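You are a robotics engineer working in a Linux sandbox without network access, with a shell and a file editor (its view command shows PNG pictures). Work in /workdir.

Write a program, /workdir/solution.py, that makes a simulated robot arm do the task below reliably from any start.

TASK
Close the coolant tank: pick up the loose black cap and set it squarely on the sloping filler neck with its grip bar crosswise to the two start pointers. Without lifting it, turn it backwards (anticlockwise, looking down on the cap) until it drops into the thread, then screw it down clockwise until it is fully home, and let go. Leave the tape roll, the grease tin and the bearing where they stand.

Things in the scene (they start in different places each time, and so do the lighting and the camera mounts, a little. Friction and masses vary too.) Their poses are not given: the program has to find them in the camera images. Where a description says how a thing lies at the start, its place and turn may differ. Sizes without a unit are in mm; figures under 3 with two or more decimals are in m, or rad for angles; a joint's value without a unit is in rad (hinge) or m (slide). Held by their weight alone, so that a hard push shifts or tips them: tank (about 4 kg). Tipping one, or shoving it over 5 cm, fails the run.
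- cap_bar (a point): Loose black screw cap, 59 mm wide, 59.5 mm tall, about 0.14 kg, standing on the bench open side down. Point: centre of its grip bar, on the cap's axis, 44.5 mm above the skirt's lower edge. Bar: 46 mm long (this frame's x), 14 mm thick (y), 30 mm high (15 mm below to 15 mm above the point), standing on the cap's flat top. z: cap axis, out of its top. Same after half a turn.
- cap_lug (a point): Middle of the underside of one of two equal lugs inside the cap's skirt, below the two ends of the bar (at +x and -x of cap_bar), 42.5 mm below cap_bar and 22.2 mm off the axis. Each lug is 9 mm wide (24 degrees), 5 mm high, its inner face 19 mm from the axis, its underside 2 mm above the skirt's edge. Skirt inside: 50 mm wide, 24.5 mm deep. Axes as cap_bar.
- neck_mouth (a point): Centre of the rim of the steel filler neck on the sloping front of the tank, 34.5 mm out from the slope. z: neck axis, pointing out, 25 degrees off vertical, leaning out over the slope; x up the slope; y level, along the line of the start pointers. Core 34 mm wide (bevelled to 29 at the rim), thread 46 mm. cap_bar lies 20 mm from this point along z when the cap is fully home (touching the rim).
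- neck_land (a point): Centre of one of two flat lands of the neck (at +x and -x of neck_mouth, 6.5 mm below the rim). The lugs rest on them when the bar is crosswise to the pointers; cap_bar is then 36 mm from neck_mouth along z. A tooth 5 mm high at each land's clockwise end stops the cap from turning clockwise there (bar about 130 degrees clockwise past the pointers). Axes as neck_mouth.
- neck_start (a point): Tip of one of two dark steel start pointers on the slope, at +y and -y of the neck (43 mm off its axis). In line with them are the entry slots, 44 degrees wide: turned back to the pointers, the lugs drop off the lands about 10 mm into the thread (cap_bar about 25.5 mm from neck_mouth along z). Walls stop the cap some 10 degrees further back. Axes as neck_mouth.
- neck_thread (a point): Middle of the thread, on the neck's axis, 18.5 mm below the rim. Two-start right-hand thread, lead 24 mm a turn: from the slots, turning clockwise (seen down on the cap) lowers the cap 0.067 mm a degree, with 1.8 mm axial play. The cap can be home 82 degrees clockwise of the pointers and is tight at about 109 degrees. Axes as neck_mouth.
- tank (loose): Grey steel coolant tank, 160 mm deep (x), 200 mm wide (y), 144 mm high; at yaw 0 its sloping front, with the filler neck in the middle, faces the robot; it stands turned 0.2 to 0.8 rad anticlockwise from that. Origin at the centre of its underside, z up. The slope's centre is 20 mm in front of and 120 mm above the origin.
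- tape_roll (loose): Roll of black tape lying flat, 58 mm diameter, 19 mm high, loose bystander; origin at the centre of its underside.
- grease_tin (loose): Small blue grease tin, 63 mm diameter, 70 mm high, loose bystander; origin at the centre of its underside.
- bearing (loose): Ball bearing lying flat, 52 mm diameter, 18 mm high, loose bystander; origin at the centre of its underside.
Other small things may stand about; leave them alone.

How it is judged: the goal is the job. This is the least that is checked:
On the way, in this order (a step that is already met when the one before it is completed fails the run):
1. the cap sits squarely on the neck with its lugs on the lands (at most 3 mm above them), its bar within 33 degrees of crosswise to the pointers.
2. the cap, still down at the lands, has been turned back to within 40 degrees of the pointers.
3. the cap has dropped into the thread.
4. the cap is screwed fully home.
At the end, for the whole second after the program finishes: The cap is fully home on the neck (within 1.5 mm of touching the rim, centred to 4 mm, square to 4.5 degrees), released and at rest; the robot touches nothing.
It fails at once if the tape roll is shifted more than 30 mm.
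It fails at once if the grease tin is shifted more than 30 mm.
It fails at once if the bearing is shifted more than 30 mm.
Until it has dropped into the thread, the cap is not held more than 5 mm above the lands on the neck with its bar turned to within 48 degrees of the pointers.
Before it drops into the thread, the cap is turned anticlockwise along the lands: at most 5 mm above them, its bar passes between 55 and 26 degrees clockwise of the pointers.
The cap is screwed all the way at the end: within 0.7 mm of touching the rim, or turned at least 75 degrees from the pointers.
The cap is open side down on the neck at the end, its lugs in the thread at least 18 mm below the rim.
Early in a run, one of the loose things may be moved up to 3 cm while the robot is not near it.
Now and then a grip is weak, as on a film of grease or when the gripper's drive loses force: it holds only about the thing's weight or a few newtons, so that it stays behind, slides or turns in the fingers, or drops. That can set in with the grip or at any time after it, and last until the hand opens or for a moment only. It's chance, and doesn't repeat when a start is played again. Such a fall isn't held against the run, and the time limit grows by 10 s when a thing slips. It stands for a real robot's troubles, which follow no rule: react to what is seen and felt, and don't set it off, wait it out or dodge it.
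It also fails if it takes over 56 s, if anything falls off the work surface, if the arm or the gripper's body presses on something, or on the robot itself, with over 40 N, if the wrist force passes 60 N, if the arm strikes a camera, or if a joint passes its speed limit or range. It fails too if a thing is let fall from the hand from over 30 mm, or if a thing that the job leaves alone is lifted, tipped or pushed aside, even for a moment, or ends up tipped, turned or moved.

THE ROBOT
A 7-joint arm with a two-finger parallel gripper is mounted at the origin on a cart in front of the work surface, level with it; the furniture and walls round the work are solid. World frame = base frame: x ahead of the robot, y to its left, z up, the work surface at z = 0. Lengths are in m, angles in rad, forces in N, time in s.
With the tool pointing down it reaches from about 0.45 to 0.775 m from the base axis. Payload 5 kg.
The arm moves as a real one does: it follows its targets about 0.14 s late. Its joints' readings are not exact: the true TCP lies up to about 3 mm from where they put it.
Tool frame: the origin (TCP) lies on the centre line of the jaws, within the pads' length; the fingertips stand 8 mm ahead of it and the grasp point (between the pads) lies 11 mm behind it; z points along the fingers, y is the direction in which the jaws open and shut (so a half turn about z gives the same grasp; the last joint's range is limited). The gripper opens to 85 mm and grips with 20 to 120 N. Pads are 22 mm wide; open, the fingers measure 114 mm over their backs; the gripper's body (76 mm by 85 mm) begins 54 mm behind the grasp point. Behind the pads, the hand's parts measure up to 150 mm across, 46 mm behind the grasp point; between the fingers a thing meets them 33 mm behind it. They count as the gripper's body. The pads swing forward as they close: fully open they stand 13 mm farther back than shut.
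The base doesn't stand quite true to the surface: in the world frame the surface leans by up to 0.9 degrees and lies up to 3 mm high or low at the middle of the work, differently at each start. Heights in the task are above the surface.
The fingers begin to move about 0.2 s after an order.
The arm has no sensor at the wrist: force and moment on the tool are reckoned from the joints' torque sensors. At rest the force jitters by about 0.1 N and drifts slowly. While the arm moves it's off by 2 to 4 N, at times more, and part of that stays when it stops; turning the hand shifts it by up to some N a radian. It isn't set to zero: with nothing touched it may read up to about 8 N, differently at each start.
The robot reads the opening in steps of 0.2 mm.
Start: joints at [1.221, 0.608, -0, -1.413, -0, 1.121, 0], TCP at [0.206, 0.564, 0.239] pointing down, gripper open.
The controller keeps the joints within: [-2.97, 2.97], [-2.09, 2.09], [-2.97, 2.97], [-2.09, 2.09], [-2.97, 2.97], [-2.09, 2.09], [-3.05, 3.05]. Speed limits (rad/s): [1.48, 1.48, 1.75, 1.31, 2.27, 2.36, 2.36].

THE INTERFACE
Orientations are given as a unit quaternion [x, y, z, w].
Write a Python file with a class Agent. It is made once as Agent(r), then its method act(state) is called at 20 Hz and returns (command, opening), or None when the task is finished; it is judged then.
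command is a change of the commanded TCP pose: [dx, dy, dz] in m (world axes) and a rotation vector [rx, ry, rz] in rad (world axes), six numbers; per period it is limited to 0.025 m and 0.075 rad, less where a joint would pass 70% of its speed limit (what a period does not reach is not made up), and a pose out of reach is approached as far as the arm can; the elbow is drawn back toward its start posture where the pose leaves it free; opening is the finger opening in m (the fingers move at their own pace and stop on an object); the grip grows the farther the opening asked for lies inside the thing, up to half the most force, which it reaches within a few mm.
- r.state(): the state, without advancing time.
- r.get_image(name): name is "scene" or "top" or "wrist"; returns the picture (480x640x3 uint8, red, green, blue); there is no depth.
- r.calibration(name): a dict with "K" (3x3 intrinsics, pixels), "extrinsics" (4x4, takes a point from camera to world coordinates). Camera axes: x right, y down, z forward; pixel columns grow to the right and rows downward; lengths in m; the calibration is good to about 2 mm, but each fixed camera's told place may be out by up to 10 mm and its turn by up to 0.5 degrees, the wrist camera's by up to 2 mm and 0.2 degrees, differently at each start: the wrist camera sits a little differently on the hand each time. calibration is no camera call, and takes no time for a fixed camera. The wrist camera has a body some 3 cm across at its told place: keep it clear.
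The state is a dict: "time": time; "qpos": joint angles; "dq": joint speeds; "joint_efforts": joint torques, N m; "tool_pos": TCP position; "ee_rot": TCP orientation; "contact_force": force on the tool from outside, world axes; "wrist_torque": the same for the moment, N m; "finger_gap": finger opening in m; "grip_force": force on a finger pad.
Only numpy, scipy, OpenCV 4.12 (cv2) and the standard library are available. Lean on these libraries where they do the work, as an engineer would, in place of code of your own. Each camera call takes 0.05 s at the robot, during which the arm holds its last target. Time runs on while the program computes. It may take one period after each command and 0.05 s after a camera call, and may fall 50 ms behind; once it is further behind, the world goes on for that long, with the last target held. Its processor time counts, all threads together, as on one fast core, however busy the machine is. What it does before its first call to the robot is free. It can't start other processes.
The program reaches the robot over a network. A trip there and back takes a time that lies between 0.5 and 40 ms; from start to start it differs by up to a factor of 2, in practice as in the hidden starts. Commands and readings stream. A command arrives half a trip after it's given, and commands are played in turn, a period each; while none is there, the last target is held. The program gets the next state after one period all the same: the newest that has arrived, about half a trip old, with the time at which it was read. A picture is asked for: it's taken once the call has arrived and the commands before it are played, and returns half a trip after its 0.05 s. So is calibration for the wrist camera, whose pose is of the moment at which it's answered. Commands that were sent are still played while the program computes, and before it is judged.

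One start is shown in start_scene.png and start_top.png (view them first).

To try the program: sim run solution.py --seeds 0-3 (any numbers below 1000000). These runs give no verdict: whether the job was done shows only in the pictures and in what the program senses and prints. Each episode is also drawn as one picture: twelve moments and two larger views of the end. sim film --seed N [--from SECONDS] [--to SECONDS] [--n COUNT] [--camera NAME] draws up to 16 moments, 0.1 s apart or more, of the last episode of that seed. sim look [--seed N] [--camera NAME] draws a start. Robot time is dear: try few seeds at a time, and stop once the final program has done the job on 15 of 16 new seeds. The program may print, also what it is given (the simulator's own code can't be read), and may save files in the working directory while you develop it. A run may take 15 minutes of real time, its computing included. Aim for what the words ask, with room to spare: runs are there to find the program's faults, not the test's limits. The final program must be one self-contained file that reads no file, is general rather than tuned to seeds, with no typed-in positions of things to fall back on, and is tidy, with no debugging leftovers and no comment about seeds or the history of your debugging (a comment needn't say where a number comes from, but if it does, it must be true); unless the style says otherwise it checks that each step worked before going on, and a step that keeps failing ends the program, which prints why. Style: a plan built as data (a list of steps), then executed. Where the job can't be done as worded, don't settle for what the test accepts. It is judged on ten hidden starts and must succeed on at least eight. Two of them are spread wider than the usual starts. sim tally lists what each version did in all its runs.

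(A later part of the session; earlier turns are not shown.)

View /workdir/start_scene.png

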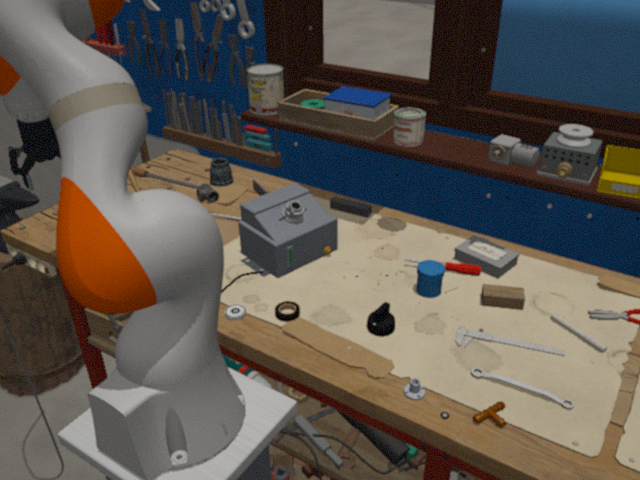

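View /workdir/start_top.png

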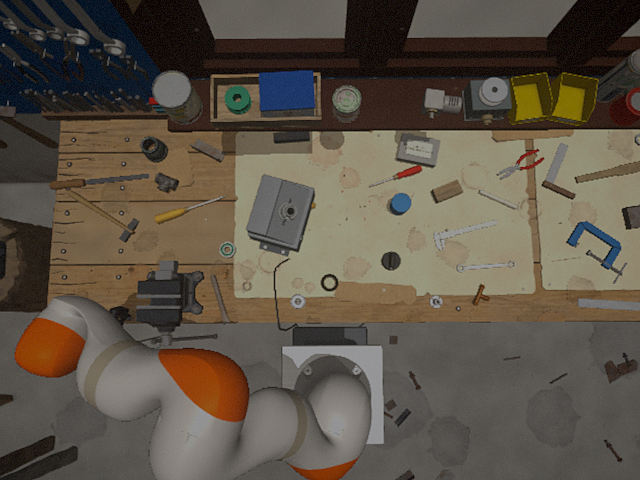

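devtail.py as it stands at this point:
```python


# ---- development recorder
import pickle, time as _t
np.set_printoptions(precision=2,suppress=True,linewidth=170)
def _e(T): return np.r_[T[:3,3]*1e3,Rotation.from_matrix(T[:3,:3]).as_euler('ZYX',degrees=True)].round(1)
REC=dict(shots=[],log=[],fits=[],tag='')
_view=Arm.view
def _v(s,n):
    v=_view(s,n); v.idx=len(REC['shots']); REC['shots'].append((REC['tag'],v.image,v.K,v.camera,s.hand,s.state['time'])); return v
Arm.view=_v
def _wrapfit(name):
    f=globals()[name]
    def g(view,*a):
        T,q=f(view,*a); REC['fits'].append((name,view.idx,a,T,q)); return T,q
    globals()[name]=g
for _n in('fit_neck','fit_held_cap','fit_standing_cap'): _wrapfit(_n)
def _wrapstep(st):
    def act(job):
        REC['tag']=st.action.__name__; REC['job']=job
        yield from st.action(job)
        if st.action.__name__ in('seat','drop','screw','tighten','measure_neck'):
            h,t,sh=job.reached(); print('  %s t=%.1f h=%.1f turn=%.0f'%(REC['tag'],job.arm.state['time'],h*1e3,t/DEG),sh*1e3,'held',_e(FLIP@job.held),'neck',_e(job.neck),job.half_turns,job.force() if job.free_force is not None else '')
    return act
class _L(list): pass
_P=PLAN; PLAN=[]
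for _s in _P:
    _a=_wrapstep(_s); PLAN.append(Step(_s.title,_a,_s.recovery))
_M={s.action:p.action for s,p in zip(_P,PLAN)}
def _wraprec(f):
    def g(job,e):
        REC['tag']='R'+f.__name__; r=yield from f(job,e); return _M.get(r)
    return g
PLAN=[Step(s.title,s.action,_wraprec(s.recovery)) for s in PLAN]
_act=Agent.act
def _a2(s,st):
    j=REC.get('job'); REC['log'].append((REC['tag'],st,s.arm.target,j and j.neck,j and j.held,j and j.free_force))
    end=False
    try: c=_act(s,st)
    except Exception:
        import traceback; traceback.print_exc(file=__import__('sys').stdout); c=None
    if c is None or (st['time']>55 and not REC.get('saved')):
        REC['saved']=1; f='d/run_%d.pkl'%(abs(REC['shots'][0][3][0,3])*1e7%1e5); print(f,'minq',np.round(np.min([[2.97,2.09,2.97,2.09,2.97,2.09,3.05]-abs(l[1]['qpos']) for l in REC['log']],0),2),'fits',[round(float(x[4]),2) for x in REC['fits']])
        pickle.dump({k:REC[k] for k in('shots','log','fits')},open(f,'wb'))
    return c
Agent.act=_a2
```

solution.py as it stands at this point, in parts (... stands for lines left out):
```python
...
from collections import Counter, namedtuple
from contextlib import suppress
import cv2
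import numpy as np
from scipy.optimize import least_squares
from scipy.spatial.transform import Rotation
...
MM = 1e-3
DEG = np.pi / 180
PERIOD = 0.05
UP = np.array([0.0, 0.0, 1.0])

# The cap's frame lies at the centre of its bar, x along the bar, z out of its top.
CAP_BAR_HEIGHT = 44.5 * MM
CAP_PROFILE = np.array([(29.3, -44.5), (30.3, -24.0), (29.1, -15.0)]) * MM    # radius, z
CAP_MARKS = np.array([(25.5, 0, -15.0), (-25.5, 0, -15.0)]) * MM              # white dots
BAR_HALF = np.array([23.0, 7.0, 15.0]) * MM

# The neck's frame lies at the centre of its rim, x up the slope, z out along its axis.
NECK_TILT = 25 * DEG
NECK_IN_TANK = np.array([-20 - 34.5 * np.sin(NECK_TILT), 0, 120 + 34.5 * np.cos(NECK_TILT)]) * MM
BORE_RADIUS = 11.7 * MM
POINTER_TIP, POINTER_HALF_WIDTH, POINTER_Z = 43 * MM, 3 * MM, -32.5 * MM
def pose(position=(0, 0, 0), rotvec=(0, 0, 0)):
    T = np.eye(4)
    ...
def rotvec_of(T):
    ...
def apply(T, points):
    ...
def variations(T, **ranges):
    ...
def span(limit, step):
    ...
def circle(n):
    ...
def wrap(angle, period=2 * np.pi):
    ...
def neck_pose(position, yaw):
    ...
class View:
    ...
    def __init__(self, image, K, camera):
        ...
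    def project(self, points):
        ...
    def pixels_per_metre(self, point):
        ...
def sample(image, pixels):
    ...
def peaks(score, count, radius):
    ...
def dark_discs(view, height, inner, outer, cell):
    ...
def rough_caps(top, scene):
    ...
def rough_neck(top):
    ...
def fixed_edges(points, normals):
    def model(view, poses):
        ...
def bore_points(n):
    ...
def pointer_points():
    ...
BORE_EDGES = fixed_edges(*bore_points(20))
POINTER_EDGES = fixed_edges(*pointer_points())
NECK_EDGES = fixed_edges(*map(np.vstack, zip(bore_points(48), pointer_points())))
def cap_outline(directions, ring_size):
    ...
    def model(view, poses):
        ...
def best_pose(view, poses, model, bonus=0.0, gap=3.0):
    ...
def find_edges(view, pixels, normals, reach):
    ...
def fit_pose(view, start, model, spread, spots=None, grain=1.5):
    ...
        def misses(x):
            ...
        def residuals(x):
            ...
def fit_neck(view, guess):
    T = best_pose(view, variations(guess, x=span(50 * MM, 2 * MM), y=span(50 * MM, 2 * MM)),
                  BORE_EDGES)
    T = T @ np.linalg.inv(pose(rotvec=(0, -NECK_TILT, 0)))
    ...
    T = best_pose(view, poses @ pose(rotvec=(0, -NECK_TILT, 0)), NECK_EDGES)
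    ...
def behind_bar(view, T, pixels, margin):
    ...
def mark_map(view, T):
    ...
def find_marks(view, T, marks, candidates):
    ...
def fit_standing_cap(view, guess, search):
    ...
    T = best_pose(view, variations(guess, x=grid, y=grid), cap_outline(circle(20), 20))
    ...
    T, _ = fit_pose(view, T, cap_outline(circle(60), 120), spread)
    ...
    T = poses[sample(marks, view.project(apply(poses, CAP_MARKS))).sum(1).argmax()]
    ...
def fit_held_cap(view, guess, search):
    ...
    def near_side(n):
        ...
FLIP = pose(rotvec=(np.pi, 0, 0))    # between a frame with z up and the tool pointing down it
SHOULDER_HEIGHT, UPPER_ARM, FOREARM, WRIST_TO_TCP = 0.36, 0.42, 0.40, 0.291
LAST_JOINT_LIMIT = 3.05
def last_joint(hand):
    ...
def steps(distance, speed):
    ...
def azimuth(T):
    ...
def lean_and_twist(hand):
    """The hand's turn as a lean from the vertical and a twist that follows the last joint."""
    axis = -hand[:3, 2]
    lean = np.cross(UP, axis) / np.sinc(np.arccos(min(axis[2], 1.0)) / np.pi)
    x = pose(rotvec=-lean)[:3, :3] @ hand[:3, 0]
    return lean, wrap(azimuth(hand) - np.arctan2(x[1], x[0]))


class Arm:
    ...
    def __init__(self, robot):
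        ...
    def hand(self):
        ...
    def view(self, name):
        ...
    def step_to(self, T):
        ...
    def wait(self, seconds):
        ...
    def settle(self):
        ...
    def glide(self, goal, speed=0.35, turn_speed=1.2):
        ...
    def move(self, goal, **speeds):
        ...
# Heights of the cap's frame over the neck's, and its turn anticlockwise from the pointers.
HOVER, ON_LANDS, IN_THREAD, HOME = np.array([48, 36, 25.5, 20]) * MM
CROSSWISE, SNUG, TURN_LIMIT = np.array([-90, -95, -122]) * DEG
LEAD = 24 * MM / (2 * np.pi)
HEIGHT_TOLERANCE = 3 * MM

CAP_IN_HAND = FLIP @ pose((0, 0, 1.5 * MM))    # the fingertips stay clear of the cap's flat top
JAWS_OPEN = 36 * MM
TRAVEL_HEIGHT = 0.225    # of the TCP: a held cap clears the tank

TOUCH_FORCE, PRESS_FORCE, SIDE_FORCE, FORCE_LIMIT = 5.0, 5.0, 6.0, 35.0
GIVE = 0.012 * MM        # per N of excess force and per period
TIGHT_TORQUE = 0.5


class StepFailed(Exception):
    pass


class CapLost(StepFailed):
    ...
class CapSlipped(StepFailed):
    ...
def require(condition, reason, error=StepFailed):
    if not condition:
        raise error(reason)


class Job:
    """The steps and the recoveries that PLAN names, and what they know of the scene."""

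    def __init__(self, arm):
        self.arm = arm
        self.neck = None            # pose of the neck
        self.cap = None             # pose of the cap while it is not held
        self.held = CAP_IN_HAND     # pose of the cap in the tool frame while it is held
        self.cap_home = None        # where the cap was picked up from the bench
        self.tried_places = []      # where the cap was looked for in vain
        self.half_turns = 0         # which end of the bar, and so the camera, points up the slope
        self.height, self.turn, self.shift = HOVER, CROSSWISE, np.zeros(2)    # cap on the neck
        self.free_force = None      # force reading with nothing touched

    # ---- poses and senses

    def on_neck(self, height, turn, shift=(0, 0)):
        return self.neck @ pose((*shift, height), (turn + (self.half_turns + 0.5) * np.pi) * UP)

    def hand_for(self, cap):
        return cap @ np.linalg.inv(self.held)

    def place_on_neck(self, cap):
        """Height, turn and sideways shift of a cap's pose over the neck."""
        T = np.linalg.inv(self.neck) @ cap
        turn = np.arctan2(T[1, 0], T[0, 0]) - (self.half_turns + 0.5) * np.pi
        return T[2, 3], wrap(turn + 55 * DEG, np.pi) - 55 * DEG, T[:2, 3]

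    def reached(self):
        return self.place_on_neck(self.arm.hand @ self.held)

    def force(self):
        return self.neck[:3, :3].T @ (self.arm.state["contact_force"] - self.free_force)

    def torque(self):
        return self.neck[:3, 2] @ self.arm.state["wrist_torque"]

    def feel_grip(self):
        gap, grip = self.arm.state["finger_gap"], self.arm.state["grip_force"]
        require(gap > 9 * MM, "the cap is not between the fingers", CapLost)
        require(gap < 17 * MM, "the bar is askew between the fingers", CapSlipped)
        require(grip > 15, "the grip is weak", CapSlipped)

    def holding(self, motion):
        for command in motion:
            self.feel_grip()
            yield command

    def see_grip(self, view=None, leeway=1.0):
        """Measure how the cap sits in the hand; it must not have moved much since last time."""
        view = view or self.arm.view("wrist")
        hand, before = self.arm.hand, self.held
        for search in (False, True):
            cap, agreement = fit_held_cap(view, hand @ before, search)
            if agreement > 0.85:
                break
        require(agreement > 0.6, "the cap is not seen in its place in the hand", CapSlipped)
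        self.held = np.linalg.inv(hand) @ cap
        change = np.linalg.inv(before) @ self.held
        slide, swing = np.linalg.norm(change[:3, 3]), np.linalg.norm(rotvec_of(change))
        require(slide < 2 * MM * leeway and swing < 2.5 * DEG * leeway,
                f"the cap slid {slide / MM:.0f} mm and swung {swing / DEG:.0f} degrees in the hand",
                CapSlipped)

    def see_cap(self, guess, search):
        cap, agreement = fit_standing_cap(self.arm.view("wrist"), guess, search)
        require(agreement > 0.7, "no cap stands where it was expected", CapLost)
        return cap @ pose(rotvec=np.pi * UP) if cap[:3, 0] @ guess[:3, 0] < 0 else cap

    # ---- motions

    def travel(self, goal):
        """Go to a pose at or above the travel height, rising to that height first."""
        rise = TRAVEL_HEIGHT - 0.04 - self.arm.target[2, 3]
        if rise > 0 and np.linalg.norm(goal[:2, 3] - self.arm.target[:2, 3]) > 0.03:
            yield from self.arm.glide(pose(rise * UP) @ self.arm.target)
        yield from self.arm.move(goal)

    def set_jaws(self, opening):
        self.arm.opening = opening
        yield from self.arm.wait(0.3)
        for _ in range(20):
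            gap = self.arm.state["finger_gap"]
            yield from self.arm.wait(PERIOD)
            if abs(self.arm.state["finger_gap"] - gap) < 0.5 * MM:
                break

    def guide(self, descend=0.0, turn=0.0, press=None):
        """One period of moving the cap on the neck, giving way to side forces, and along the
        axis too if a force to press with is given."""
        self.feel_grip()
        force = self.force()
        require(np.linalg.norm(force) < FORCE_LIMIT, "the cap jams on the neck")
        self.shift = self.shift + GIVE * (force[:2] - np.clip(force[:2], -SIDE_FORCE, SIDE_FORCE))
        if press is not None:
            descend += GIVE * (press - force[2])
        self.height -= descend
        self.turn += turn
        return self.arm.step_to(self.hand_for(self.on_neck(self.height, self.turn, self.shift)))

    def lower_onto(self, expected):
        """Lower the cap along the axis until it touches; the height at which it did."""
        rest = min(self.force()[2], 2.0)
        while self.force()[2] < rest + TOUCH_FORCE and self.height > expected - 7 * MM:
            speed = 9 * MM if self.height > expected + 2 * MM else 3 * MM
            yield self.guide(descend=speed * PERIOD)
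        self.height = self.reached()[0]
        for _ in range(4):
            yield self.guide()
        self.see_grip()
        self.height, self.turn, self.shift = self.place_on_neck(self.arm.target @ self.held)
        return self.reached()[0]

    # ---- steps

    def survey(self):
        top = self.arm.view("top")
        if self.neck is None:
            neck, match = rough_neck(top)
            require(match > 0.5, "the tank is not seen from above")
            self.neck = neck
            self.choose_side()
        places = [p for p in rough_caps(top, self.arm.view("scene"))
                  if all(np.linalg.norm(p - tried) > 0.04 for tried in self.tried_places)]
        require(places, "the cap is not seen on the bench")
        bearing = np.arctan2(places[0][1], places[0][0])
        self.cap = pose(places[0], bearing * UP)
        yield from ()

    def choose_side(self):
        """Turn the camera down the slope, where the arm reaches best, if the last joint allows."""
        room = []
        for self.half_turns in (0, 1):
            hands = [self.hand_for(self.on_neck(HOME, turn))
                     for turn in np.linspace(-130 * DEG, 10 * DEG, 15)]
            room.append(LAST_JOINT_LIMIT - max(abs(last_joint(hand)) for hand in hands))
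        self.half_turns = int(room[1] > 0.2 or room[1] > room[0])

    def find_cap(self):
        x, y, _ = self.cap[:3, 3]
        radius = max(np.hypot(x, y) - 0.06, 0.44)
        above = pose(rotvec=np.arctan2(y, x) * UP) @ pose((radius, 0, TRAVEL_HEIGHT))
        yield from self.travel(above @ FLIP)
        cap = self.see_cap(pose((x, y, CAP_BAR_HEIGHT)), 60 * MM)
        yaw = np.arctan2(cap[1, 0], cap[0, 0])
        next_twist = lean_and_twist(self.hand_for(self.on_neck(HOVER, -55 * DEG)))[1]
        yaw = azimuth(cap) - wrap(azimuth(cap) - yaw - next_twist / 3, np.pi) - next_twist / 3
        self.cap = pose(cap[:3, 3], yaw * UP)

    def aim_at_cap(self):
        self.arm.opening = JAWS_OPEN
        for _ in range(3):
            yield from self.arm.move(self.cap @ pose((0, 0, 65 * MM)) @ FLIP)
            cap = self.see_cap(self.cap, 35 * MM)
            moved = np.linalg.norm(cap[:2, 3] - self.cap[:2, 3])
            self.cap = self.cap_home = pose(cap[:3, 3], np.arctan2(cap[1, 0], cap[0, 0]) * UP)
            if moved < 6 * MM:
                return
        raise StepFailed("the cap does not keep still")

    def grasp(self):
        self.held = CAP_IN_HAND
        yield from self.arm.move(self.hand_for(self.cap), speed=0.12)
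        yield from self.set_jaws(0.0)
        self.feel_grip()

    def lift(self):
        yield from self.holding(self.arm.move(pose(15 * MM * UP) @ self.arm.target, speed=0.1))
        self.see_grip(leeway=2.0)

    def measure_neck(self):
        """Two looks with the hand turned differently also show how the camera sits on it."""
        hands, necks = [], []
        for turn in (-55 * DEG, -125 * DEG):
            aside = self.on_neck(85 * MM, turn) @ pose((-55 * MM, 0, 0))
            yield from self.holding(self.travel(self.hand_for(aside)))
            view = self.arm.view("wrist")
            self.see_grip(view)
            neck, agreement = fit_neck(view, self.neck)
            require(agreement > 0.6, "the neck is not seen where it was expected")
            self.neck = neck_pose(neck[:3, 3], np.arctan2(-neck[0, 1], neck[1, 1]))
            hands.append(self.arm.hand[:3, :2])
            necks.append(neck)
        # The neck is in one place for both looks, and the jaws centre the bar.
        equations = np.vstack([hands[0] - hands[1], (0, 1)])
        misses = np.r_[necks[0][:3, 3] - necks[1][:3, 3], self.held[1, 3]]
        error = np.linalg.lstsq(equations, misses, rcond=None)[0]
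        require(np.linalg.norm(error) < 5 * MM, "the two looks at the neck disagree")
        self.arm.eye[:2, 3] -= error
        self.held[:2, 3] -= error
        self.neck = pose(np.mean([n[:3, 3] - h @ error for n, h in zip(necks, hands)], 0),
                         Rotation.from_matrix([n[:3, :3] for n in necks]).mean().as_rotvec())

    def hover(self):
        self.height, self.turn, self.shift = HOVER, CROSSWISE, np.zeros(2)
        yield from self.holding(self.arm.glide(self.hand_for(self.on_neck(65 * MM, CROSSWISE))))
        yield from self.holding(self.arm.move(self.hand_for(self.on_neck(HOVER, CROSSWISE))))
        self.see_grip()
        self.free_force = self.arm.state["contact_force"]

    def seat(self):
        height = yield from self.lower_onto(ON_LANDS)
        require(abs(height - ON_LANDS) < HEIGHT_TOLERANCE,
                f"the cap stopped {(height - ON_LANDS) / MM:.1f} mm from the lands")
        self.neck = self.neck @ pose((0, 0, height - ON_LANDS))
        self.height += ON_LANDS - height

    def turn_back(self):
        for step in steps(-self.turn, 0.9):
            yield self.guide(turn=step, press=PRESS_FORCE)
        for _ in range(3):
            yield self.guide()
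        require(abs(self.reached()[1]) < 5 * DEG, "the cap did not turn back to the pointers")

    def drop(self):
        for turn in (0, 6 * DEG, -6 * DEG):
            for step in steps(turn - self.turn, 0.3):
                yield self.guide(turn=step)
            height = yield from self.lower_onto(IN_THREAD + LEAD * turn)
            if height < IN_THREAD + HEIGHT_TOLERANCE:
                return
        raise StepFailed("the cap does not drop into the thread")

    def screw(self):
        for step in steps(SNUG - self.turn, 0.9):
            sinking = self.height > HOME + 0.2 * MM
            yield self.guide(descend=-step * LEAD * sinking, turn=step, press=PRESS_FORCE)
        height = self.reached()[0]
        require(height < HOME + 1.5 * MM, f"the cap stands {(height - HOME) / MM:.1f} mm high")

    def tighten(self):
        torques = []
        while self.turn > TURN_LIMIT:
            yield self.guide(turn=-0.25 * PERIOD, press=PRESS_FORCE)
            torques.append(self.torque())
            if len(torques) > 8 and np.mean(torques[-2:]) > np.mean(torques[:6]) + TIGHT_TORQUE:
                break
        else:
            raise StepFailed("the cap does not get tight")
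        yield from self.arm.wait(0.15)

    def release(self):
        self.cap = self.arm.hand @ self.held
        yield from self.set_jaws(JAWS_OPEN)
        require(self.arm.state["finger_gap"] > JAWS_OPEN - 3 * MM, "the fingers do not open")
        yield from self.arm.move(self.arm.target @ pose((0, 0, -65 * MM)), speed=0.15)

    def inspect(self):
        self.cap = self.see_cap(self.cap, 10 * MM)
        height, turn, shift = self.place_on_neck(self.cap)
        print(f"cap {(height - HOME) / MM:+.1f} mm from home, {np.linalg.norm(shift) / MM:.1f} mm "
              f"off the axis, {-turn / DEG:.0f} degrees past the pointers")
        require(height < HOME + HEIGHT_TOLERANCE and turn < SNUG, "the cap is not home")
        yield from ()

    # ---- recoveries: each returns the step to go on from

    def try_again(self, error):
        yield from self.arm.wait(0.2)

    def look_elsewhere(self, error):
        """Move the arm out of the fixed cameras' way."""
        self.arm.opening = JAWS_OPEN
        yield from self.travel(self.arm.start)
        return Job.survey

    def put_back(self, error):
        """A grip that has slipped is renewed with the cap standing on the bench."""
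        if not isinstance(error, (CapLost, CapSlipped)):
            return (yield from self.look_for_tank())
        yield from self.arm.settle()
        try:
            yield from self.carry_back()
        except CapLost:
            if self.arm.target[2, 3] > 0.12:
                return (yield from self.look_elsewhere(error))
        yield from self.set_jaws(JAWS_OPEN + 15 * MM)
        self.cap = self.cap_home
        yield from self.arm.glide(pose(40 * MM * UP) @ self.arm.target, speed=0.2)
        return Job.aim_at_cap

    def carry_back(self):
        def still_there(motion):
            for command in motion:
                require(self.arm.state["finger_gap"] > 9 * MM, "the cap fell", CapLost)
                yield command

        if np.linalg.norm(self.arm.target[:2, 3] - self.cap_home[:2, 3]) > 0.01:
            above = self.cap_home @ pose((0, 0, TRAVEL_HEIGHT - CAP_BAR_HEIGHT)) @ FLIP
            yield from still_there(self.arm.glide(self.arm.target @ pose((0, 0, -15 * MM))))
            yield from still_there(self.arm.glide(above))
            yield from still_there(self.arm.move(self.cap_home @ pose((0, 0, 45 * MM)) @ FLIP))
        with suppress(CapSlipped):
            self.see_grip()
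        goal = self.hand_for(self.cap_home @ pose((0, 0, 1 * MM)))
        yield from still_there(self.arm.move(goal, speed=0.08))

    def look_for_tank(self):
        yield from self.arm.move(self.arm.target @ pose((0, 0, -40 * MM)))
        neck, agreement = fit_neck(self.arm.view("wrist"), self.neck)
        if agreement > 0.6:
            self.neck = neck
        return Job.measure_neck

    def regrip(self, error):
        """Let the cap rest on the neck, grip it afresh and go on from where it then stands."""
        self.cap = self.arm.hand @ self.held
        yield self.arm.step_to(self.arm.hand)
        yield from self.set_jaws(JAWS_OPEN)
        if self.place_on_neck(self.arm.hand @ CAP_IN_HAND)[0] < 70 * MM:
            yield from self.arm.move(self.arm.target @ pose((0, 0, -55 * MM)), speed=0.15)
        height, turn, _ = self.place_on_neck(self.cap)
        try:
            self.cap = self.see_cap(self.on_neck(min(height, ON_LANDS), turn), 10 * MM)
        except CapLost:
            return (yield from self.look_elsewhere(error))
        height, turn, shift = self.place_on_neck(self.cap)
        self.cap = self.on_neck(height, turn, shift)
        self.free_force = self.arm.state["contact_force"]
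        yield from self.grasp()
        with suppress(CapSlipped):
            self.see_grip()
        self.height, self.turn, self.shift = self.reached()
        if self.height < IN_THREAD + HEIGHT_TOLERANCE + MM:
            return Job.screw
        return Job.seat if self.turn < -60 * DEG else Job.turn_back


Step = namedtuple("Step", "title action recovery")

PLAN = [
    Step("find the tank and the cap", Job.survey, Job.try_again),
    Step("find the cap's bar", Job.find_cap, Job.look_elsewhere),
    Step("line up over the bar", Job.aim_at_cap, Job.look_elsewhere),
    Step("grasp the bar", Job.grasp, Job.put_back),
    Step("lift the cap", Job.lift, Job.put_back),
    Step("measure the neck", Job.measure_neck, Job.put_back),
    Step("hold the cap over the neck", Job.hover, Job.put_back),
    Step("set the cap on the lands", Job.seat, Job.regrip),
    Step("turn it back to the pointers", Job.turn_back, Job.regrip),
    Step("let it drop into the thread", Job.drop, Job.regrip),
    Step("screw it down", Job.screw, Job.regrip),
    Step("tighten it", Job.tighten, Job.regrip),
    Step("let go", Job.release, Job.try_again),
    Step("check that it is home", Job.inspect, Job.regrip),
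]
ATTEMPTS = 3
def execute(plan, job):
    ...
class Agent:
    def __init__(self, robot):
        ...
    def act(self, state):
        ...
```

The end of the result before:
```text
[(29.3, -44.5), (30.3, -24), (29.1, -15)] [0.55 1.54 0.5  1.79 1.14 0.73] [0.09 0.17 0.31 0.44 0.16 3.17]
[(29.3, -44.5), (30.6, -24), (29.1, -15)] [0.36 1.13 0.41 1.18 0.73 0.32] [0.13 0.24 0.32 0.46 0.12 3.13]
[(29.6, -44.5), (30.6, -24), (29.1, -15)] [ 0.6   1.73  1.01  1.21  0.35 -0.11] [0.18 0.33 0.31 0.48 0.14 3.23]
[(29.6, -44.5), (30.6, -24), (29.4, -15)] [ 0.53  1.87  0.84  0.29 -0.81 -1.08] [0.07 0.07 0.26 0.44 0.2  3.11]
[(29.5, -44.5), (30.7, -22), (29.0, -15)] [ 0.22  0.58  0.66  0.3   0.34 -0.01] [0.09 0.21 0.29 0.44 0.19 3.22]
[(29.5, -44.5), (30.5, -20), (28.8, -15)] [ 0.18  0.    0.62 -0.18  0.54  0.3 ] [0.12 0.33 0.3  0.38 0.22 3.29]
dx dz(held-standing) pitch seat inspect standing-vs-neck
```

```bash
cd /workdir; python3 - <<'E'
import pickle,numpy as np
np.set_printoptions(precision=2,suppress=True,linewidth=200)
for f in (63432,84316,27057):
    R=pickle.load(open('d/run_%d.pkl'%f,'rb'));print(np.array([l[1]['joint_efforts'][6] for l in R['log'] if l[0]=='tighten']),[round(l[1]['joint_efforts'][6],2) for l in R['log'] if l[0]=='release'][8:12])
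def sub(f,*pairs):
    s=open(f).read()
    for a,b in pairs:
        if isinstance(a,tuple):
            i=s.index(a[0]);j=s.index(a[1],i);s=s[:i]+b+s[j:]
        else:
            assert a in s,a; s=s.replace(a,b)
    open(f,'w').write(s)
sub('part1.py',("[(29.3, -44.5), (30.3, -24.0), (29.1, -15.0)]) * MM    # radius, z","[(29.4, -44.5), (30.55, -20.0), (28.8, -15.0)]) * MM   # radius with ribs, z"))
sub('part2.py',("    return lean, wrap(azimuth(hand) - np.arctan2(x[1], x[0]))","    joint = last_joint(hand)\n    return lean, joint + wrap(azimuth(hand) - np.arctan2(x[1], x[0]) - joint)"))
sub('part3.py',
("TOUCH_FORCE, PRESS_FORCE, SIDE_FORCE, FORCE_LIMIT = 5.0, 5.0, 6.0, 35.0","TOUCH_FORCE, PRESS_FORCE, SIDE_FORCE, FORCE_LIMIT = 5.0, 5.0, 11.0, 38.0"),
("TIGHT_TORQUE = 0.5","TIGHT_TORQUE = 0.4\nFIRM_GRIP = 20.0\n# How far the cap may slide and swing from CAP_IN_HAND: for a good grip, and for a usable one.\nTRUE_GRIP, USABLE_GRIP = (3.5 * MM, 3 * DEG), (9 * MM, 7 * DEG)"),
(("    def torque(self):","    def see_cap"),'''    def feel_grip(self, firm=True):
        gap, grip = self.arm.state["finger_gap"], self.arm.state["grip_force"]
        require(gap > 9 * MM, "the cap is not between the fingers", CapLost)
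        if firm:
            require(gap < 16 * MM, "the bar is askew between the fingers", CapSlipped)
            require(grip > FIRM_GRIP, "the grip is weak", CapSlipped)

    def carrying(self, motion):
        for command in motion:
            self.feel_grip(firm=False)
            yield command

    def see_grip(self, limits, view=None):
        """Measure how the cap sits in the hand."""
        view = view or self.arm.view("wrist")
        for search in (False, True):
            cap, agreement = fit_held_cap(view, self.arm.hand @ self.held, search)
            if agreement > 0.85:
                break
        require(agreement > 0.6, "the cap is not seen in the hand", CapSlipped)
        self.held = np.linalg.inv(self.arm.hand) @ cap
        change = np.linalg.inv(CAP_IN_HAND) @ self.held
        slide, swing = np.linalg.norm(change[[0, 2], 3]), np.linalg.norm(rotvec_of(change))
        require(slide < limits[0] and swing < limits[1],
                f"the cap slid {slide / MM:.0f} mm and swung {swing / DEG:.0f} degrees in the hand",
                CapSlipped)

'''),
("self.holding(","self.carrying("),
("def guide(self, descend=0.0, turn=0.0, press=None):","def guide(self, descend=0.0, turn=0.0, press=None):"),
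("        self.feel_grip()\n        force = self.force()","        self.feel_grip(firm=press is not None)\n        force = self.force()"),
("self.shift = self.shift + GIVE * (force[:2] - np.clip(force[:2], -SIDE_FORCE, SIDE_FORCE))","excess = force[:2] - np.clip(force[:2], -SIDE_FORCE, SIDE_FORCE)\n        self.shift = 0.99 * self.shift + GIVE * excess"),
("        self.see_grip()\n        self.height, self.turn, self.shift = self.place","        self.see_grip(TRUE_GRIP)\n        self.height, self.turn, self.shift = self.place"),
("self.see_grip(leeway=2.0)","self.feel_grip()\n        self.see_grip(TRUE_GRIP)"),
("self.see_grip(view)","self.see_grip(USABLE_GRIP, view)"),
(("        yield from self.carrying(self.arm.move(self.hand_for(self.on_neck(HOVER","    def seat"),'''        for _ in range(3):
            yield from self.carrying(self.arm.move(self.hand_for(self.on_neck(HOVER, CROSSWISE))))
            self.see_grip(USABLE_GRIP)
            height, _, shift = self.reached()
            if np.linalg.norm(np.r_[shift, height - HOVER]) < MM:
                self.free_force = self.arm.state["contact_force"]
                return
        raise CapSlipped("the cap keeps moving in the hand")

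'''),
("room[1] > 0.2 or","room[1] > 0.25 or"),
(("        height = self.reached()[0]\n        require(height < HOME + 1.5","    def release"),'''        self.see_grip(TRUE_GRIP)
        self.height, self.turn, self.shift = self.place_on_neck(self.arm.target @ self.held)
        require(self.height < HOME + 2 * MM,
                f"the cap stands {(self.height - HOME) / MM:.1f} mm above home")

    def tighten(self):
        """Turn on until the last joint's torque rises above that of the loose cap."""
        torques = []
        while len(torques) < 12 or np.mean(torques[-2:]) < np.median(torques[4:10]) + TIGHT_TORQUE:
            require(self.turn > TURN_LIMIT, "the cap does not get tight")
            yield self.guide(turn=-0.25 * PERIOD, press=PRESS_FORCE)
            torques.append(self.arm.state["joint_efforts"][6])
        yield from self.arm.wait(0.15)
        self.feel_grip()

'''),
("        self.see_grip(TRUE_GRIP)\n        self.height, self.turn, self.shift = self.place_on_neck(self.arm.target @ self.held)\n        require(self.height < HOME","        yield from self.arm.wait(0.15)\n        self.see_grip(TRUE_GRIP)\n        self.height, self.turn, self.shift = self.place_on_neck(self.arm.target @ self.held)\n        require(self.height < HOME"),
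(("    def put_back","Step = named"),'''    def put_back(self, error):
        """A grip that has slipped is renewed with the cap standing on the bench."""
        if not isinstance(error, (CapLost, CapSlipped)):
            return (yield from self.back_off(error))
        yield from self.arm.settle()
        try:
            yield from self.carrying(self.carry_back())
        except CapLost:
            if self.arm.target[2, 3] > 0.12:
                return (yield from self.look_elsewhere(error))
        yield from self.set_jaws(JAWS_OPEN)
        self.cap = self.cap_home
        yield from self.arm.glide(pose(40 * MM * UP) @ self.arm.target, speed=0.2)
        return Job.aim_at_cap

    def carry_back(self):
        if np.linalg.norm(self.arm.target[:2, 3] - self.cap_home[:2, 3]) > 0.02:
            above = self.cap_home @ pose((0, 0, TRAVEL_HEIGHT - CAP_BAR_HEIGHT)) @ FLIP
            yield from self.arm.glide(pose(20 * MM * UP) @ self.arm.target)
            yield from self.arm.glide(above)
        if self.arm.target[2, 3] > self.cap_home[2, 3] + 45 * MM:
            yield from self.arm.move(self.cap_home @ pose((0, 0, 35 * MM)) @ FLIP)
        with suppress(CapSlipped):
            self.see_grip(TRUE_GRIP)
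        rest = self.arm.state["contact_force"][2]
        for command in self.arm.move(self.hand_for(self.cap_home @ pose(MM * UP)), speed=0.04):
            yield command
            if self.arm.state["contact_force"][2] > rest + 2 * TOUCH_FORCE:
                yield self.arm.step_to(self.arm.hand)
                break

    def back_off(self, error):
        """Draw the cap away from the neck, to measure the neck again."""
        yield from self.arm.move(self.arm.target @ pose((0, 0, -30 * MM)), speed=0.1)
        return Job.measure_neck

    def reseat(self, error):
        recovery = self.regrip if isinstance(error, (CapLost, CapSlipped)) else self.back_off
        return (yield from recovery(error))

    def regrip(self, error):
        """Grip the cap afresh where it rests on the neck, and go on from there. The jaws open
        only a little, since a cap that is not screwed in leans over."""
        for _ in range(ATTEMPTS):
            with suppress(CapSlipped):
                self.see_grip(TRUE_GRIP)
            height, turn, _ = self.reached()
            yield self.arm.step_to(self.arm.hand)
            yield from self.set_jaws(JAWS_AJAR)
            self.held = CAP_IN_HAND
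            height = np.clip(height, HOME, ON_LANDS)
            yield from self.arm.move(self.hand_for(self.on_neck(height, turn)), speed=0.06)
            self.free_force = self.arm.state["contact_force"]
            yield from self.set_jaws(0.0)
            with suppress(StepFailed):
                self.feel_grip()
                self.see_grip(TRUE_GRIP)
                break
        self.height, self.turn, self.shift = self.reached()
        if self.height < IN_THREAD + HEIGHT_TOLERANCE:
            return Job.screw
        return Job.seat if self.turn < -80 * DEG else Job.turn_back

    def return_to_cap(self, error):
        self.held = CAP_IN_HAND
        height, turn, _ = self.place_on_neck(self.cap)
        yield from self.arm.move(self.hand_for(self.on_neck(height, turn)), speed=0.12)
        return (yield from self.regrip(error))


'''),
("JAWS_OPEN = 36 * MM","JAWS_OPEN, JAWS_AJAR = 36 * MM, 21 * MM"),
("Job.seat, Job.regrip","Job.seat, Job.reseat"),("Job.inspect, Job.regrip","Job.inspect, Job.return_to_cap"),
("    def find_cap(self):\n        x, y, _ = self.cap[:3, 3]\n","    def find_cap(self):\n        x, y, _ = self.cap[:3, 3]\n        self.tried_places.append(self.cap[:3, 3])\n"),
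("60 * MM)\n        yaw =","60 * MM)\n        self.tried_places.clear()\n        yaw ="),
)
E
cat > mk.sh <<'E'
cat part1.py part2.py part3.py > solution.py; cat solution.py devtail.py > dev.py
E
sh mk.sh; rm d/run_*; sim run dev.py --seeds 9-14
```

```text
[-2.54 -2.17 -2.28 -2.28 -2.36 -2.39 -2.35 -2.3  -2.1  -2.16 -2.2  -2.22 -1.97 -1.83 -2.06 -2.33 -1.96] [np.float64(-1.91), np.float64(-1.95), np.float64(-1.9), np.float64(-1.71)]
[1.11 1.47 1.37 1.25 1.06 1.34 1.33 1.35 1.24 1.1  1.42 1.43 1.26 1.22 1.39 1.42 1.46 1.32 1.31 1.32 1.16 1.19 1.3  1.46 1.6  1.42 1.17 1.28 1.31 1.58 1.51 1.63 1.6  1.62 1.9  1.6  1.45 1.47] [np.float64(1.21), np.float64(1.2), np.float64(1.2), np.float64(1.15)]
[0.42 0.8  0.67 0.64 0.59 0.45 0.45 0.57 0.52 0.57 0.52 0.62 0.65 0.67 0.62 0.76 0.71 0.75 0.71 0.72 0.81 0.83 0.75 0.75 0.81 0.86 0.94 1.06 0.73 0.59 0.77] [np.float64(0.6), np.float64(0.6), np.float64(0.6), np.float64(0.65)]
seed 9: ran (27.27 s, 0.06 s of it while the program computed)
  peaks (forces smoothed over 0.04 s; joint_speed as a share of its limit): {'wrist_N': 10.8, 'joint_speed': 0.47}
  printed:
      measure_neck t=11.6 h=85.8 turn=-125 [ 42.78 -31.19] held [-0.9 -0.   0.7 -0.3 -0.7  0.1] neck [570.8  79.6 149.5  66.4 -23.9   0.5] 1 
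      seat t=15.8 h=36.0 turn=-90 [-0.13  0.08] held [-0.9 -0.2  0.7 -0.2 -0.5  0.1] neck [571.   80.1 148.2  66.4 -23.9   0.5] 1 [0.49 1.28 5.42]
      drop t=19.9 h=26.0 turn=0 [-0.03  0.11] held [-1.  -0.1  0.8  0.1 -0.5  0.1] neck [571.   80.1 148.2  66.4 -23.9   0.5] 1 [-2.3  -2.53  3.73]
      screw t=22.5 h=20.2 turn=-95 [ 0.08 -0.03] held [-1.  -0.1  0.7 -0.3 -0.7  0.2] neck [571.   80.1 148.2  66.4 -23.9   0.5] 1 [2.37 1.14 3.23]
      tighten t=24.4 h=20.1 turn=-119 [0.24 0.28] held [-1.  -0.1  0.7 -0.3 -0.7  0.2] neck [571.   80.1 148.2  66.4 -23.9   0.5] 1 [4.9  3.1  5.69]
    cap +1.5 mm from home, 1.3 mm off the axis, 118 degrees past the pointers
    the tank is closed
    d/run_15605.pkl minq [1.75 1.21 2.45 0.34 2.41 0.97 0.84] fits [1.0, 0.97, 0.94, 0.93, 1.0, 0.93, 0.98, 0.93, 0.93, 0.93, 0.94, 1.0]
seed 10: ran (27.0 s, 0.12 s of it while the program computed)
  peaks (forces smoothed over 0.04 s; joint_speed as a share of its limit): {'wrist_N': 13.94, 'joint_speed': 0.47}
  printed:
      measure_neck t=11.7 h=85.6 turn=-125 [ 46.32 -29.42] held [ 0.9 -0.1  0.8 -0.1  0.4 -0.1] neck [520.6 143.2 151.5  44.7 -24.4   0.4] 1 
      seat t=15.8 h=36.0 turn=-90 [-0.    0.01] held [ 1.  -0.1  0.8 -0.2  0.5 -0.2] neck [520.9 143.6 150.5  44.7 -24.4   0.4] 1 [-2.34  0.87  6.03]
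      drop t=19.9 h=25.8 turn=-0 [-0.01 -0.02] held [ 0.9 -0.1  0.8 -0.3  0.6 -0.2] neck [520.9 143.6 150.5  44.7 -24.4   0.4] 1 [-0.33  2.83  5.59]
      screw t=22.4 h=20.3 turn=-95 [-0.02 -0.  ] held [ 0.9 -0.   0.8 -0.3  0.4 -0.3] neck [520.9 143.6 150.5  44.7 -24.4   0.4] 1 [-0.22 -0.77  1.04]
      tighten t=24.1 h=20.2 turn=-115 [0.05 0.5 ] held [ 0.9 -0.   0.8 -0.3  0.4 -0.3] neck [520.9 143.6 150.5  44.7 -24.4   0.4] 1 [-0.72  3.4   7.26]
    cap +1.2 mm from home, 1.2 mm off the axis, 115 degrees past the pointers
    the tank is closed
    d/run_45803.pkl minq [1.75 1.33 2.44 0.07 2.34 0.97 0.38] fits [1.0, 0.99, 0.93, 0.93, 0.95, 0.93, 1.0, 0.93, 0.93, 0.93, 0.93, 0.99]
seed 11: ran (27.44 s, 0.11 s of it while the program computed)
  peaks (forces smoothed over 0.04 s; joint_speed as a share of its limit): {'wrist_N': 9.01, 'joint_speed': 0.51}
  printed:
      measure_neck t=12.6 h=85.2 turn=-125 [ 43.83 -29.59] held [ 1.6  0.2  1.1 -0.4 -0.1  0. ] neck [495.1  -7.8 147.3  41.1 -24.5  -0.1] 1 
      seat t=16.3 h=36.0 turn=-90 [-0.05 -0.01] held [ 1.5  0.1  1.1 -0.3 -0.   0. ] neck [495.1  -7.8 147.2  41.1 -24.5  -0.1] 1 [-0.02  0.24  6.74]
      drop t=20.5 h=25.6 turn=0 [-0.06  0.16] held [ 1.3  0.1  1.1 -0.1 -0.1  0. ] neck [495.1  -7.8 147.2  41.1 -24.5  -0.1] 1 [-3.87  1.63  5.5 ]
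      screw t=23.0 h=20.2 turn=-95 [-0.23  0.04] held [ 1.5  0.1  1.2 -0.3 -0.1 -0. ] neck [495.1  -7.8 147.2  41.1 -24.5  -0.1] 1 [-0.81 -1.18  4.52]
      tighten t=24.5 h=20.1 turn=-113 [-0.08  0.31] held [ 1.5  0.1  1.2 -0.3 -0.1 -0. ] neck [495.1  -7.8 147.2  41.1 -24.5  -0.1] 1 [1.03 2.77 4.86]
    cap +0.4 mm from home, 1.0 mm off the axis, 113 degrees past the pointers
    the tank is closed
    d/run_58406.pkl minq [ 1.75  1.27  2.4  -0.    2.27  0.97  0.65] fits [1.0, 0.99, 0.94, 0.94, 1.0, 0.94, 1.0, 0.93, 0.94, 0.94, 0.94, 1.0]
seed 12: ran (26.82 s, 0.1 s of it while the program computed)
  peaks (forces smoothed over 0.04 s; joint_speed as a share of its limit): {'wrist_N': 11.42, 'joint_speed': 0.5}
  printed:
      measure_neck t=12.3 h=84.5 turn=-125 [ 45.18 -32.34] held [-1.   0.1  1.  -0.5 -0.7  0.1] neck [534.3  89.4 151.7  46.4 -24.6  -0.1] 1 
      seat t=15.7 h=36.0 turn=-90 [0.03 0.1 ] held [-1.1  0.   0.9 -0.3 -0.7  0.2] neck [534.1  89.3 152.1  46.4 -24.6  -0.1] 1 [-1.79  1.14  5.86]
      drop t=19.9 h=26.1 turn=0 [-0.01 -0.03] held [-1.   0.   1.1 -0.3 -0.6  0.2] neck [534.1  89.3 152.1  46.4 -24.6  -0.1] 1 [1.77 3.35 4.38]
      screw t=22.4 h=20.3 turn=-95 [ 0.21 -0.18] held [-1.1  0.   1.  -0.3 -0.7  0.2] neck [534.1  89.3 152.1  46.4 -24.6  -0.1] 1 [0.78 1.12 2.25]
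      tighten t=23.9 h=20.2 turn=-113 [ 0.29 -0.15] held [-1.1  0.   1.  -0.3 -0.7  0.2] neck [534.1  89.3 152.1  46.4 -24.6  -0.1] 1 [2.67 0.03 4.01]
    cap +1.1 mm from home, 0.5 mm off the axis, 113 degrees past the pointers
    the tank is closed
    d/run_32073.pkl minq [1.75 1.14 2.41 0.09 2.3  0.97 0.52] fits [1.0, 1.0, 0.93, 0.93, 0.93, 0.93, 0.95, 0.93, 0.93, 0.94, 0.93, 1.0]
seed 13: ran (26.01 s, 0.05 s of it while the program computed)
  peaks (forces smoothed over 0.04 s; joint_speed as a share of its limit): {'wrist_N': 11.8, 'joint_speed': 0.47}
  printed:
      measure_neck t=11.1 h=85.2 turn=-125 [ 42.98 -31.54] held [-0.8  0.2  1.  -0.4  0.3  0. ] neck [539.3 131.5 151.4  48.6 -24.3   0.5] 1 
      seat t=15.1 h=36.0 turn=-90 [-0.08  0.  ] held [-0.9  0.1  0.8 -0.1  0.4  0. ] neck [539.5 131.7 150.8  48.6 -24.3   0.5] 1 [-1.97  0.39  5.9 ]
      drop t=19.3 h=25.8 turn=0 [0.01 0.09] held [-1.   0.1  1.  -0.   0.4  0. ] neck [539.5 131.7 150.8  48.6 -24.3   0.5] 1 [1.55 3.63 7.76]
      screw t=21.8 h=20.2 turn=-95 [-0.16  0.03] held [-0.8  0.1  0.9 -0.2  0.5 -0. ] neck [539.5 131.7 150.8  48.6 -24.3   0.5] 1 [-0.   -0.41  4.72]
      tighten t=23.1 h=20.2 turn=-110 [-0.12  0.29] held [-0.8  0.1  0.9 -0.2  0.5 -0. ] neck [539.5 131.7 150.8  48.6 -24.3   0.5] 1 [-1.19  2.88  4.49]
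    cap +1.2 mm from home, 1.2 mm off the axis, 109 degrees past the pointers
    the tank is closed
    d/run_28818.pkl minq [1.75 1.34 2.47 0.14 2.35 0.97 0.5 ] fits [1.0, 0.99, 0.93, 0.93, 0.93, 0.93, 1.0, 0.93, 0.93, 0.93, 0.93, 1.0]
seed 14: ran (26.56 s, 0.05 s of it while the program computed)
  peaks (forces smoothed over 0.04 s; joint_speed as a share of its limit): {'wrist_N': 8.76, 'joint_speed': 0.48}
  printed:
      measure_neck t=11.6 h=85.3 turn=-125 [ 44.11 -30.52] held [ 1.   0.   1.  -0.4 -0.3  0. ] neck [500.3 -46.7 151.2  69.7 -24.5  -0.2] 1 
      seat t=15.4 h=36.0 turn=-90 [-0.    0.02] held [ 0.9 -0.   1.  -0.3 -0.4  0. ] neck [500.4 -46.6 151.   69.7 -24.5  -0.2] 1 [-2.04 -1.09  4.46]
      drop t=19.6 h=25.8 turn=-0 [-0.05  0.04] held [ 0.8 -0.1  1.  -0.3 -0.4  0.1] neck [500.4 -46.6 151.   69.7 -24.5  -0.2] 1 [-1.14 -0.18  6.05]
      screw t=22.1 h=20.2 turn=-95 [-0.1  -0.01] held [ 0.9 -0.1  1.  -0.2 -0.4  0.1] neck [500.4 -46.6 151.   69.7 -24.5  -0.2] 1 [-1.02 -0.7   3.32]
      tighten t=23.6 h=20.1 turn=-114 [0.06 0.11] held [ 0.9 -0.1  1.  -0.2 -0.4  0.1] neck [500.4 -46.6 151.   69.7 -24.5  -0.2] 1 [ 1.18 -0.13  5.1 ]
    cap +0.7 mm from home, 0.7 mm off the axis, 114 degrees past the pointers
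    the tank is closed
    d/run_46040.pkl minq [1.75 1.35 2.46 0.16 2.39 0.97 1.16] fits [0.99, 0.99, 0.94, 0.93, 0.98, 0.94, 1.0, 0.94, 0.94, 0.94, 0.94, 1.0]
seed 9 drawn, picture: /workdir/pics/film_13_9.png
seed 10 drawn, picture: /workdir/pics/film_13_10.png
seed 11 drawn, picture: /workdir/pics/film_13_11.png
seed 12 drawn, picture: /workdir/pics/film_13_12.png
seed 13 drawn, picture: /workdir/pics/film_13_13.png
seed 14 drawn, picture: /workdir/pics/film_13_14.png
6 run
```

```bash
cd /workdir; cat > t7.py <<'E'
import sys,pickle,glob
from solution import *
np.set_printoptions(precision=2,suppress=True,linewidth=190)
inv=np.linalg.inv
def eul(T): return np.r_[T[:3,3]*1e3,Rotation.from_matrix(T[:3,:3]).as_euler('ZYX',degrees=True)]
for f in glob.glob('d/run_*.pkl'):
    R=pickle.load(open(f,'rb'));m={}
    for l in R['log']: m[l[0]]=min(m.get(l[0],(9,0)),(round(2.09+float(l[1]['qpos'][3]),2),round(l[1]['time'],1)))
    print(f,{k:v for k,v in m.items() if v[0]<.2})
    o=[]
    for s in R['shots']:
        if s[0] in('seat','screw','inspect'):
            N=R['log'][-1][3];v=View(*s[1:4])
            ym=lambda sg:fixed_edges(np.array([(x,sg*y,-.0325) for x in (-.003,.003) for y in np.linspace(.037,.041,5)]),np.array([(np.sign(x),0,0) for x in (-.003,.003) for y in range(5)]))
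            r=[]
            for sg in(-1,1):
                P,n=ym(sg)(v,N);px=v.project(apply(N,P));e,ok=find_edges(v,px,n,5);d=((e-px)*n).sum(1)/v.pixels_per_metre(N[:3,3])*1e3;r.append((np.median(d[5:])-np.median(d[:5]))/2)
            o.append(r)
    print('  pointer x offsets mm (seat,screw,inspect)',np.array(o).ravel());print('  ',np.array([l[1]['wrist_torque']@l[3][:3,2] for l in R['log'] if l[0]=='tighten']))
E
python3 t7.py
```

View /workdir/pics/film_13_11.png

```text
d/run_15605.pkl {}
  pointer x offsets mm (seat,screw,inspect) [0.63 1.04 0.88 0.71 0.34 0.23]
   [0.23 0.21 0.16 0.19 0.24 0.22 0.16 0.2  0.23 0.32 0.3  0.27 0.24 0.31 0.41 0.42 0.46 0.52 0.42 0.38 0.33 0.38 0.41 0.4  0.48 0.5  0.5  0.34 0.42 0.49 0.55 0.51 0.64 0.77 0.78 0.82 0.78]
d/run_46040.pkl {'find_cap': (0.16, 3.1), 'aim_at_cap': (0.16, 3.5)}
  pointer x offsets mm (seat,screw,inspect) [0.5  0.27 0.58 0.42 0.11 0.17]
   [0.24 0.24 0.27 0.25 0.28 0.28 0.3  0.31 0.36 0.36 0.41 0.51 0.58 0.49 0.5  0.41 0.5  0.47 0.54 0.55 0.49 0.65 0.63 0.64 0.71 0.76 0.72 0.69 0.79 0.84]
d/run_32073.pkl {'measure_neck': (0.13, 10.4), 'hover': (0.09, 13.4), 'seat': (0.09, 14.0), 'turn_back': (0.1, 15.8), 'drop': (0.12, 18.2), 'screw': (0.1, 22.1), 'tighten': (0.1, 22.5), 'release': (0.09, 24.8)}
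  pointer x offsets mm (seat,screw,inspect) [0.63 0.23 0.83 0.5  0.34 0.06]
   [0.83 0.84 0.76 0.87 0.79 0.75 0.75 0.76 0.73 0.63 0.76 0.68 0.59 0.75 0.77 0.82 0.97 0.84 0.83 0.94 1.1  0.97 0.98 1.11 1.21 1.54 1.37 1.4  1.3 ]
d/run_45803.pkl {'find_cap': (0.17, 3.0), 'aim_at_cap': (0.17, 3.4), 'measure_neck': (0.15, 9.5), 'hover': (0.07, 12.8), 'seat': (0.08, 13.4), 'turn_back': (0.07, 16.9), 'drop': (0.07, 18.2), 'screw': (0.07, 20.0), 'tighten': (0.09, 22.5), 'release': (0.07, 25.2)}
  pointer x offsets mm (seat,screw,inspect) [0.45 0.5  0.63 0.58 0.17 0.28]
   [-1.15 -1.05 -1.1  -0.91 -0.96 -0.82 -0.66 -0.62 -0.51 -0.62 -0.68 -0.84 -0.7  -0.81 -0.62 -0.59 -0.67 -0.56 -0.58 -0.5  -0.59 -0.53 -0.51 -0.49 -0.36 -0.44 -0.34 -0.21 -0.33 -0.07  0.02
 -0.11]
d/run_58406.pkl {'measure_neck': (0.01, 10.4), 'hover': (0.0, 13.7), 'seat': (0.0, 14.2), 'turn_back': (0.0, 16.4), 'drop': (-0.0, 18.8), 'screw': (0.0, 20.6), 'tighten': (0.01, 23.1), 'release': (0.0, 25.5)}
  pointer x offsets mm (seat,screw,inspect) [0.5  0.45 0.67 0.58 0.34 0.39]
   [-0.15 -0.15 -0.18 -0.2  -0.22 -0.27 -0.24 -0.23 -0.28 -0.24 -0.23 -0.21 -0.17 -0.19 -0.16 -0.11 -0.15 -0.08 -0.09 -0.03  0.02 -0.02  0.02  0.06  0.09  0.15 -0.04 -0.07 -0.02]
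d/run_28818.pkl {'find_cap': (0.18, 2.5), 'aim_at_cap': (0.18, 3.0), 'measure_neck': (0.17, 9.0), 'hover': (0.14, 12.1), 'seat': (0.14, 12.8), 'turn_back': (0.14, 16.2), 'drop': (0.14, 17.5), 'screw': (0.15, 19.4), 'tighten': (0.15, 21.9), 'release': (0.14, 24.1)}
  pointer x offsets mm (seat,screw,inspect) [0.54 0.63 0.71 0.79 0.11 0.23]
   [-0.04 -0.04 -0.06 -0.08 -0.21 -0.11 -0.05  0.08  0.08  0.01  0.08  0.15  0.22  0.27  0.18  0.18  0.19  0.25  0.37  0.48  0.39  0.51  0.48  0.47]
```

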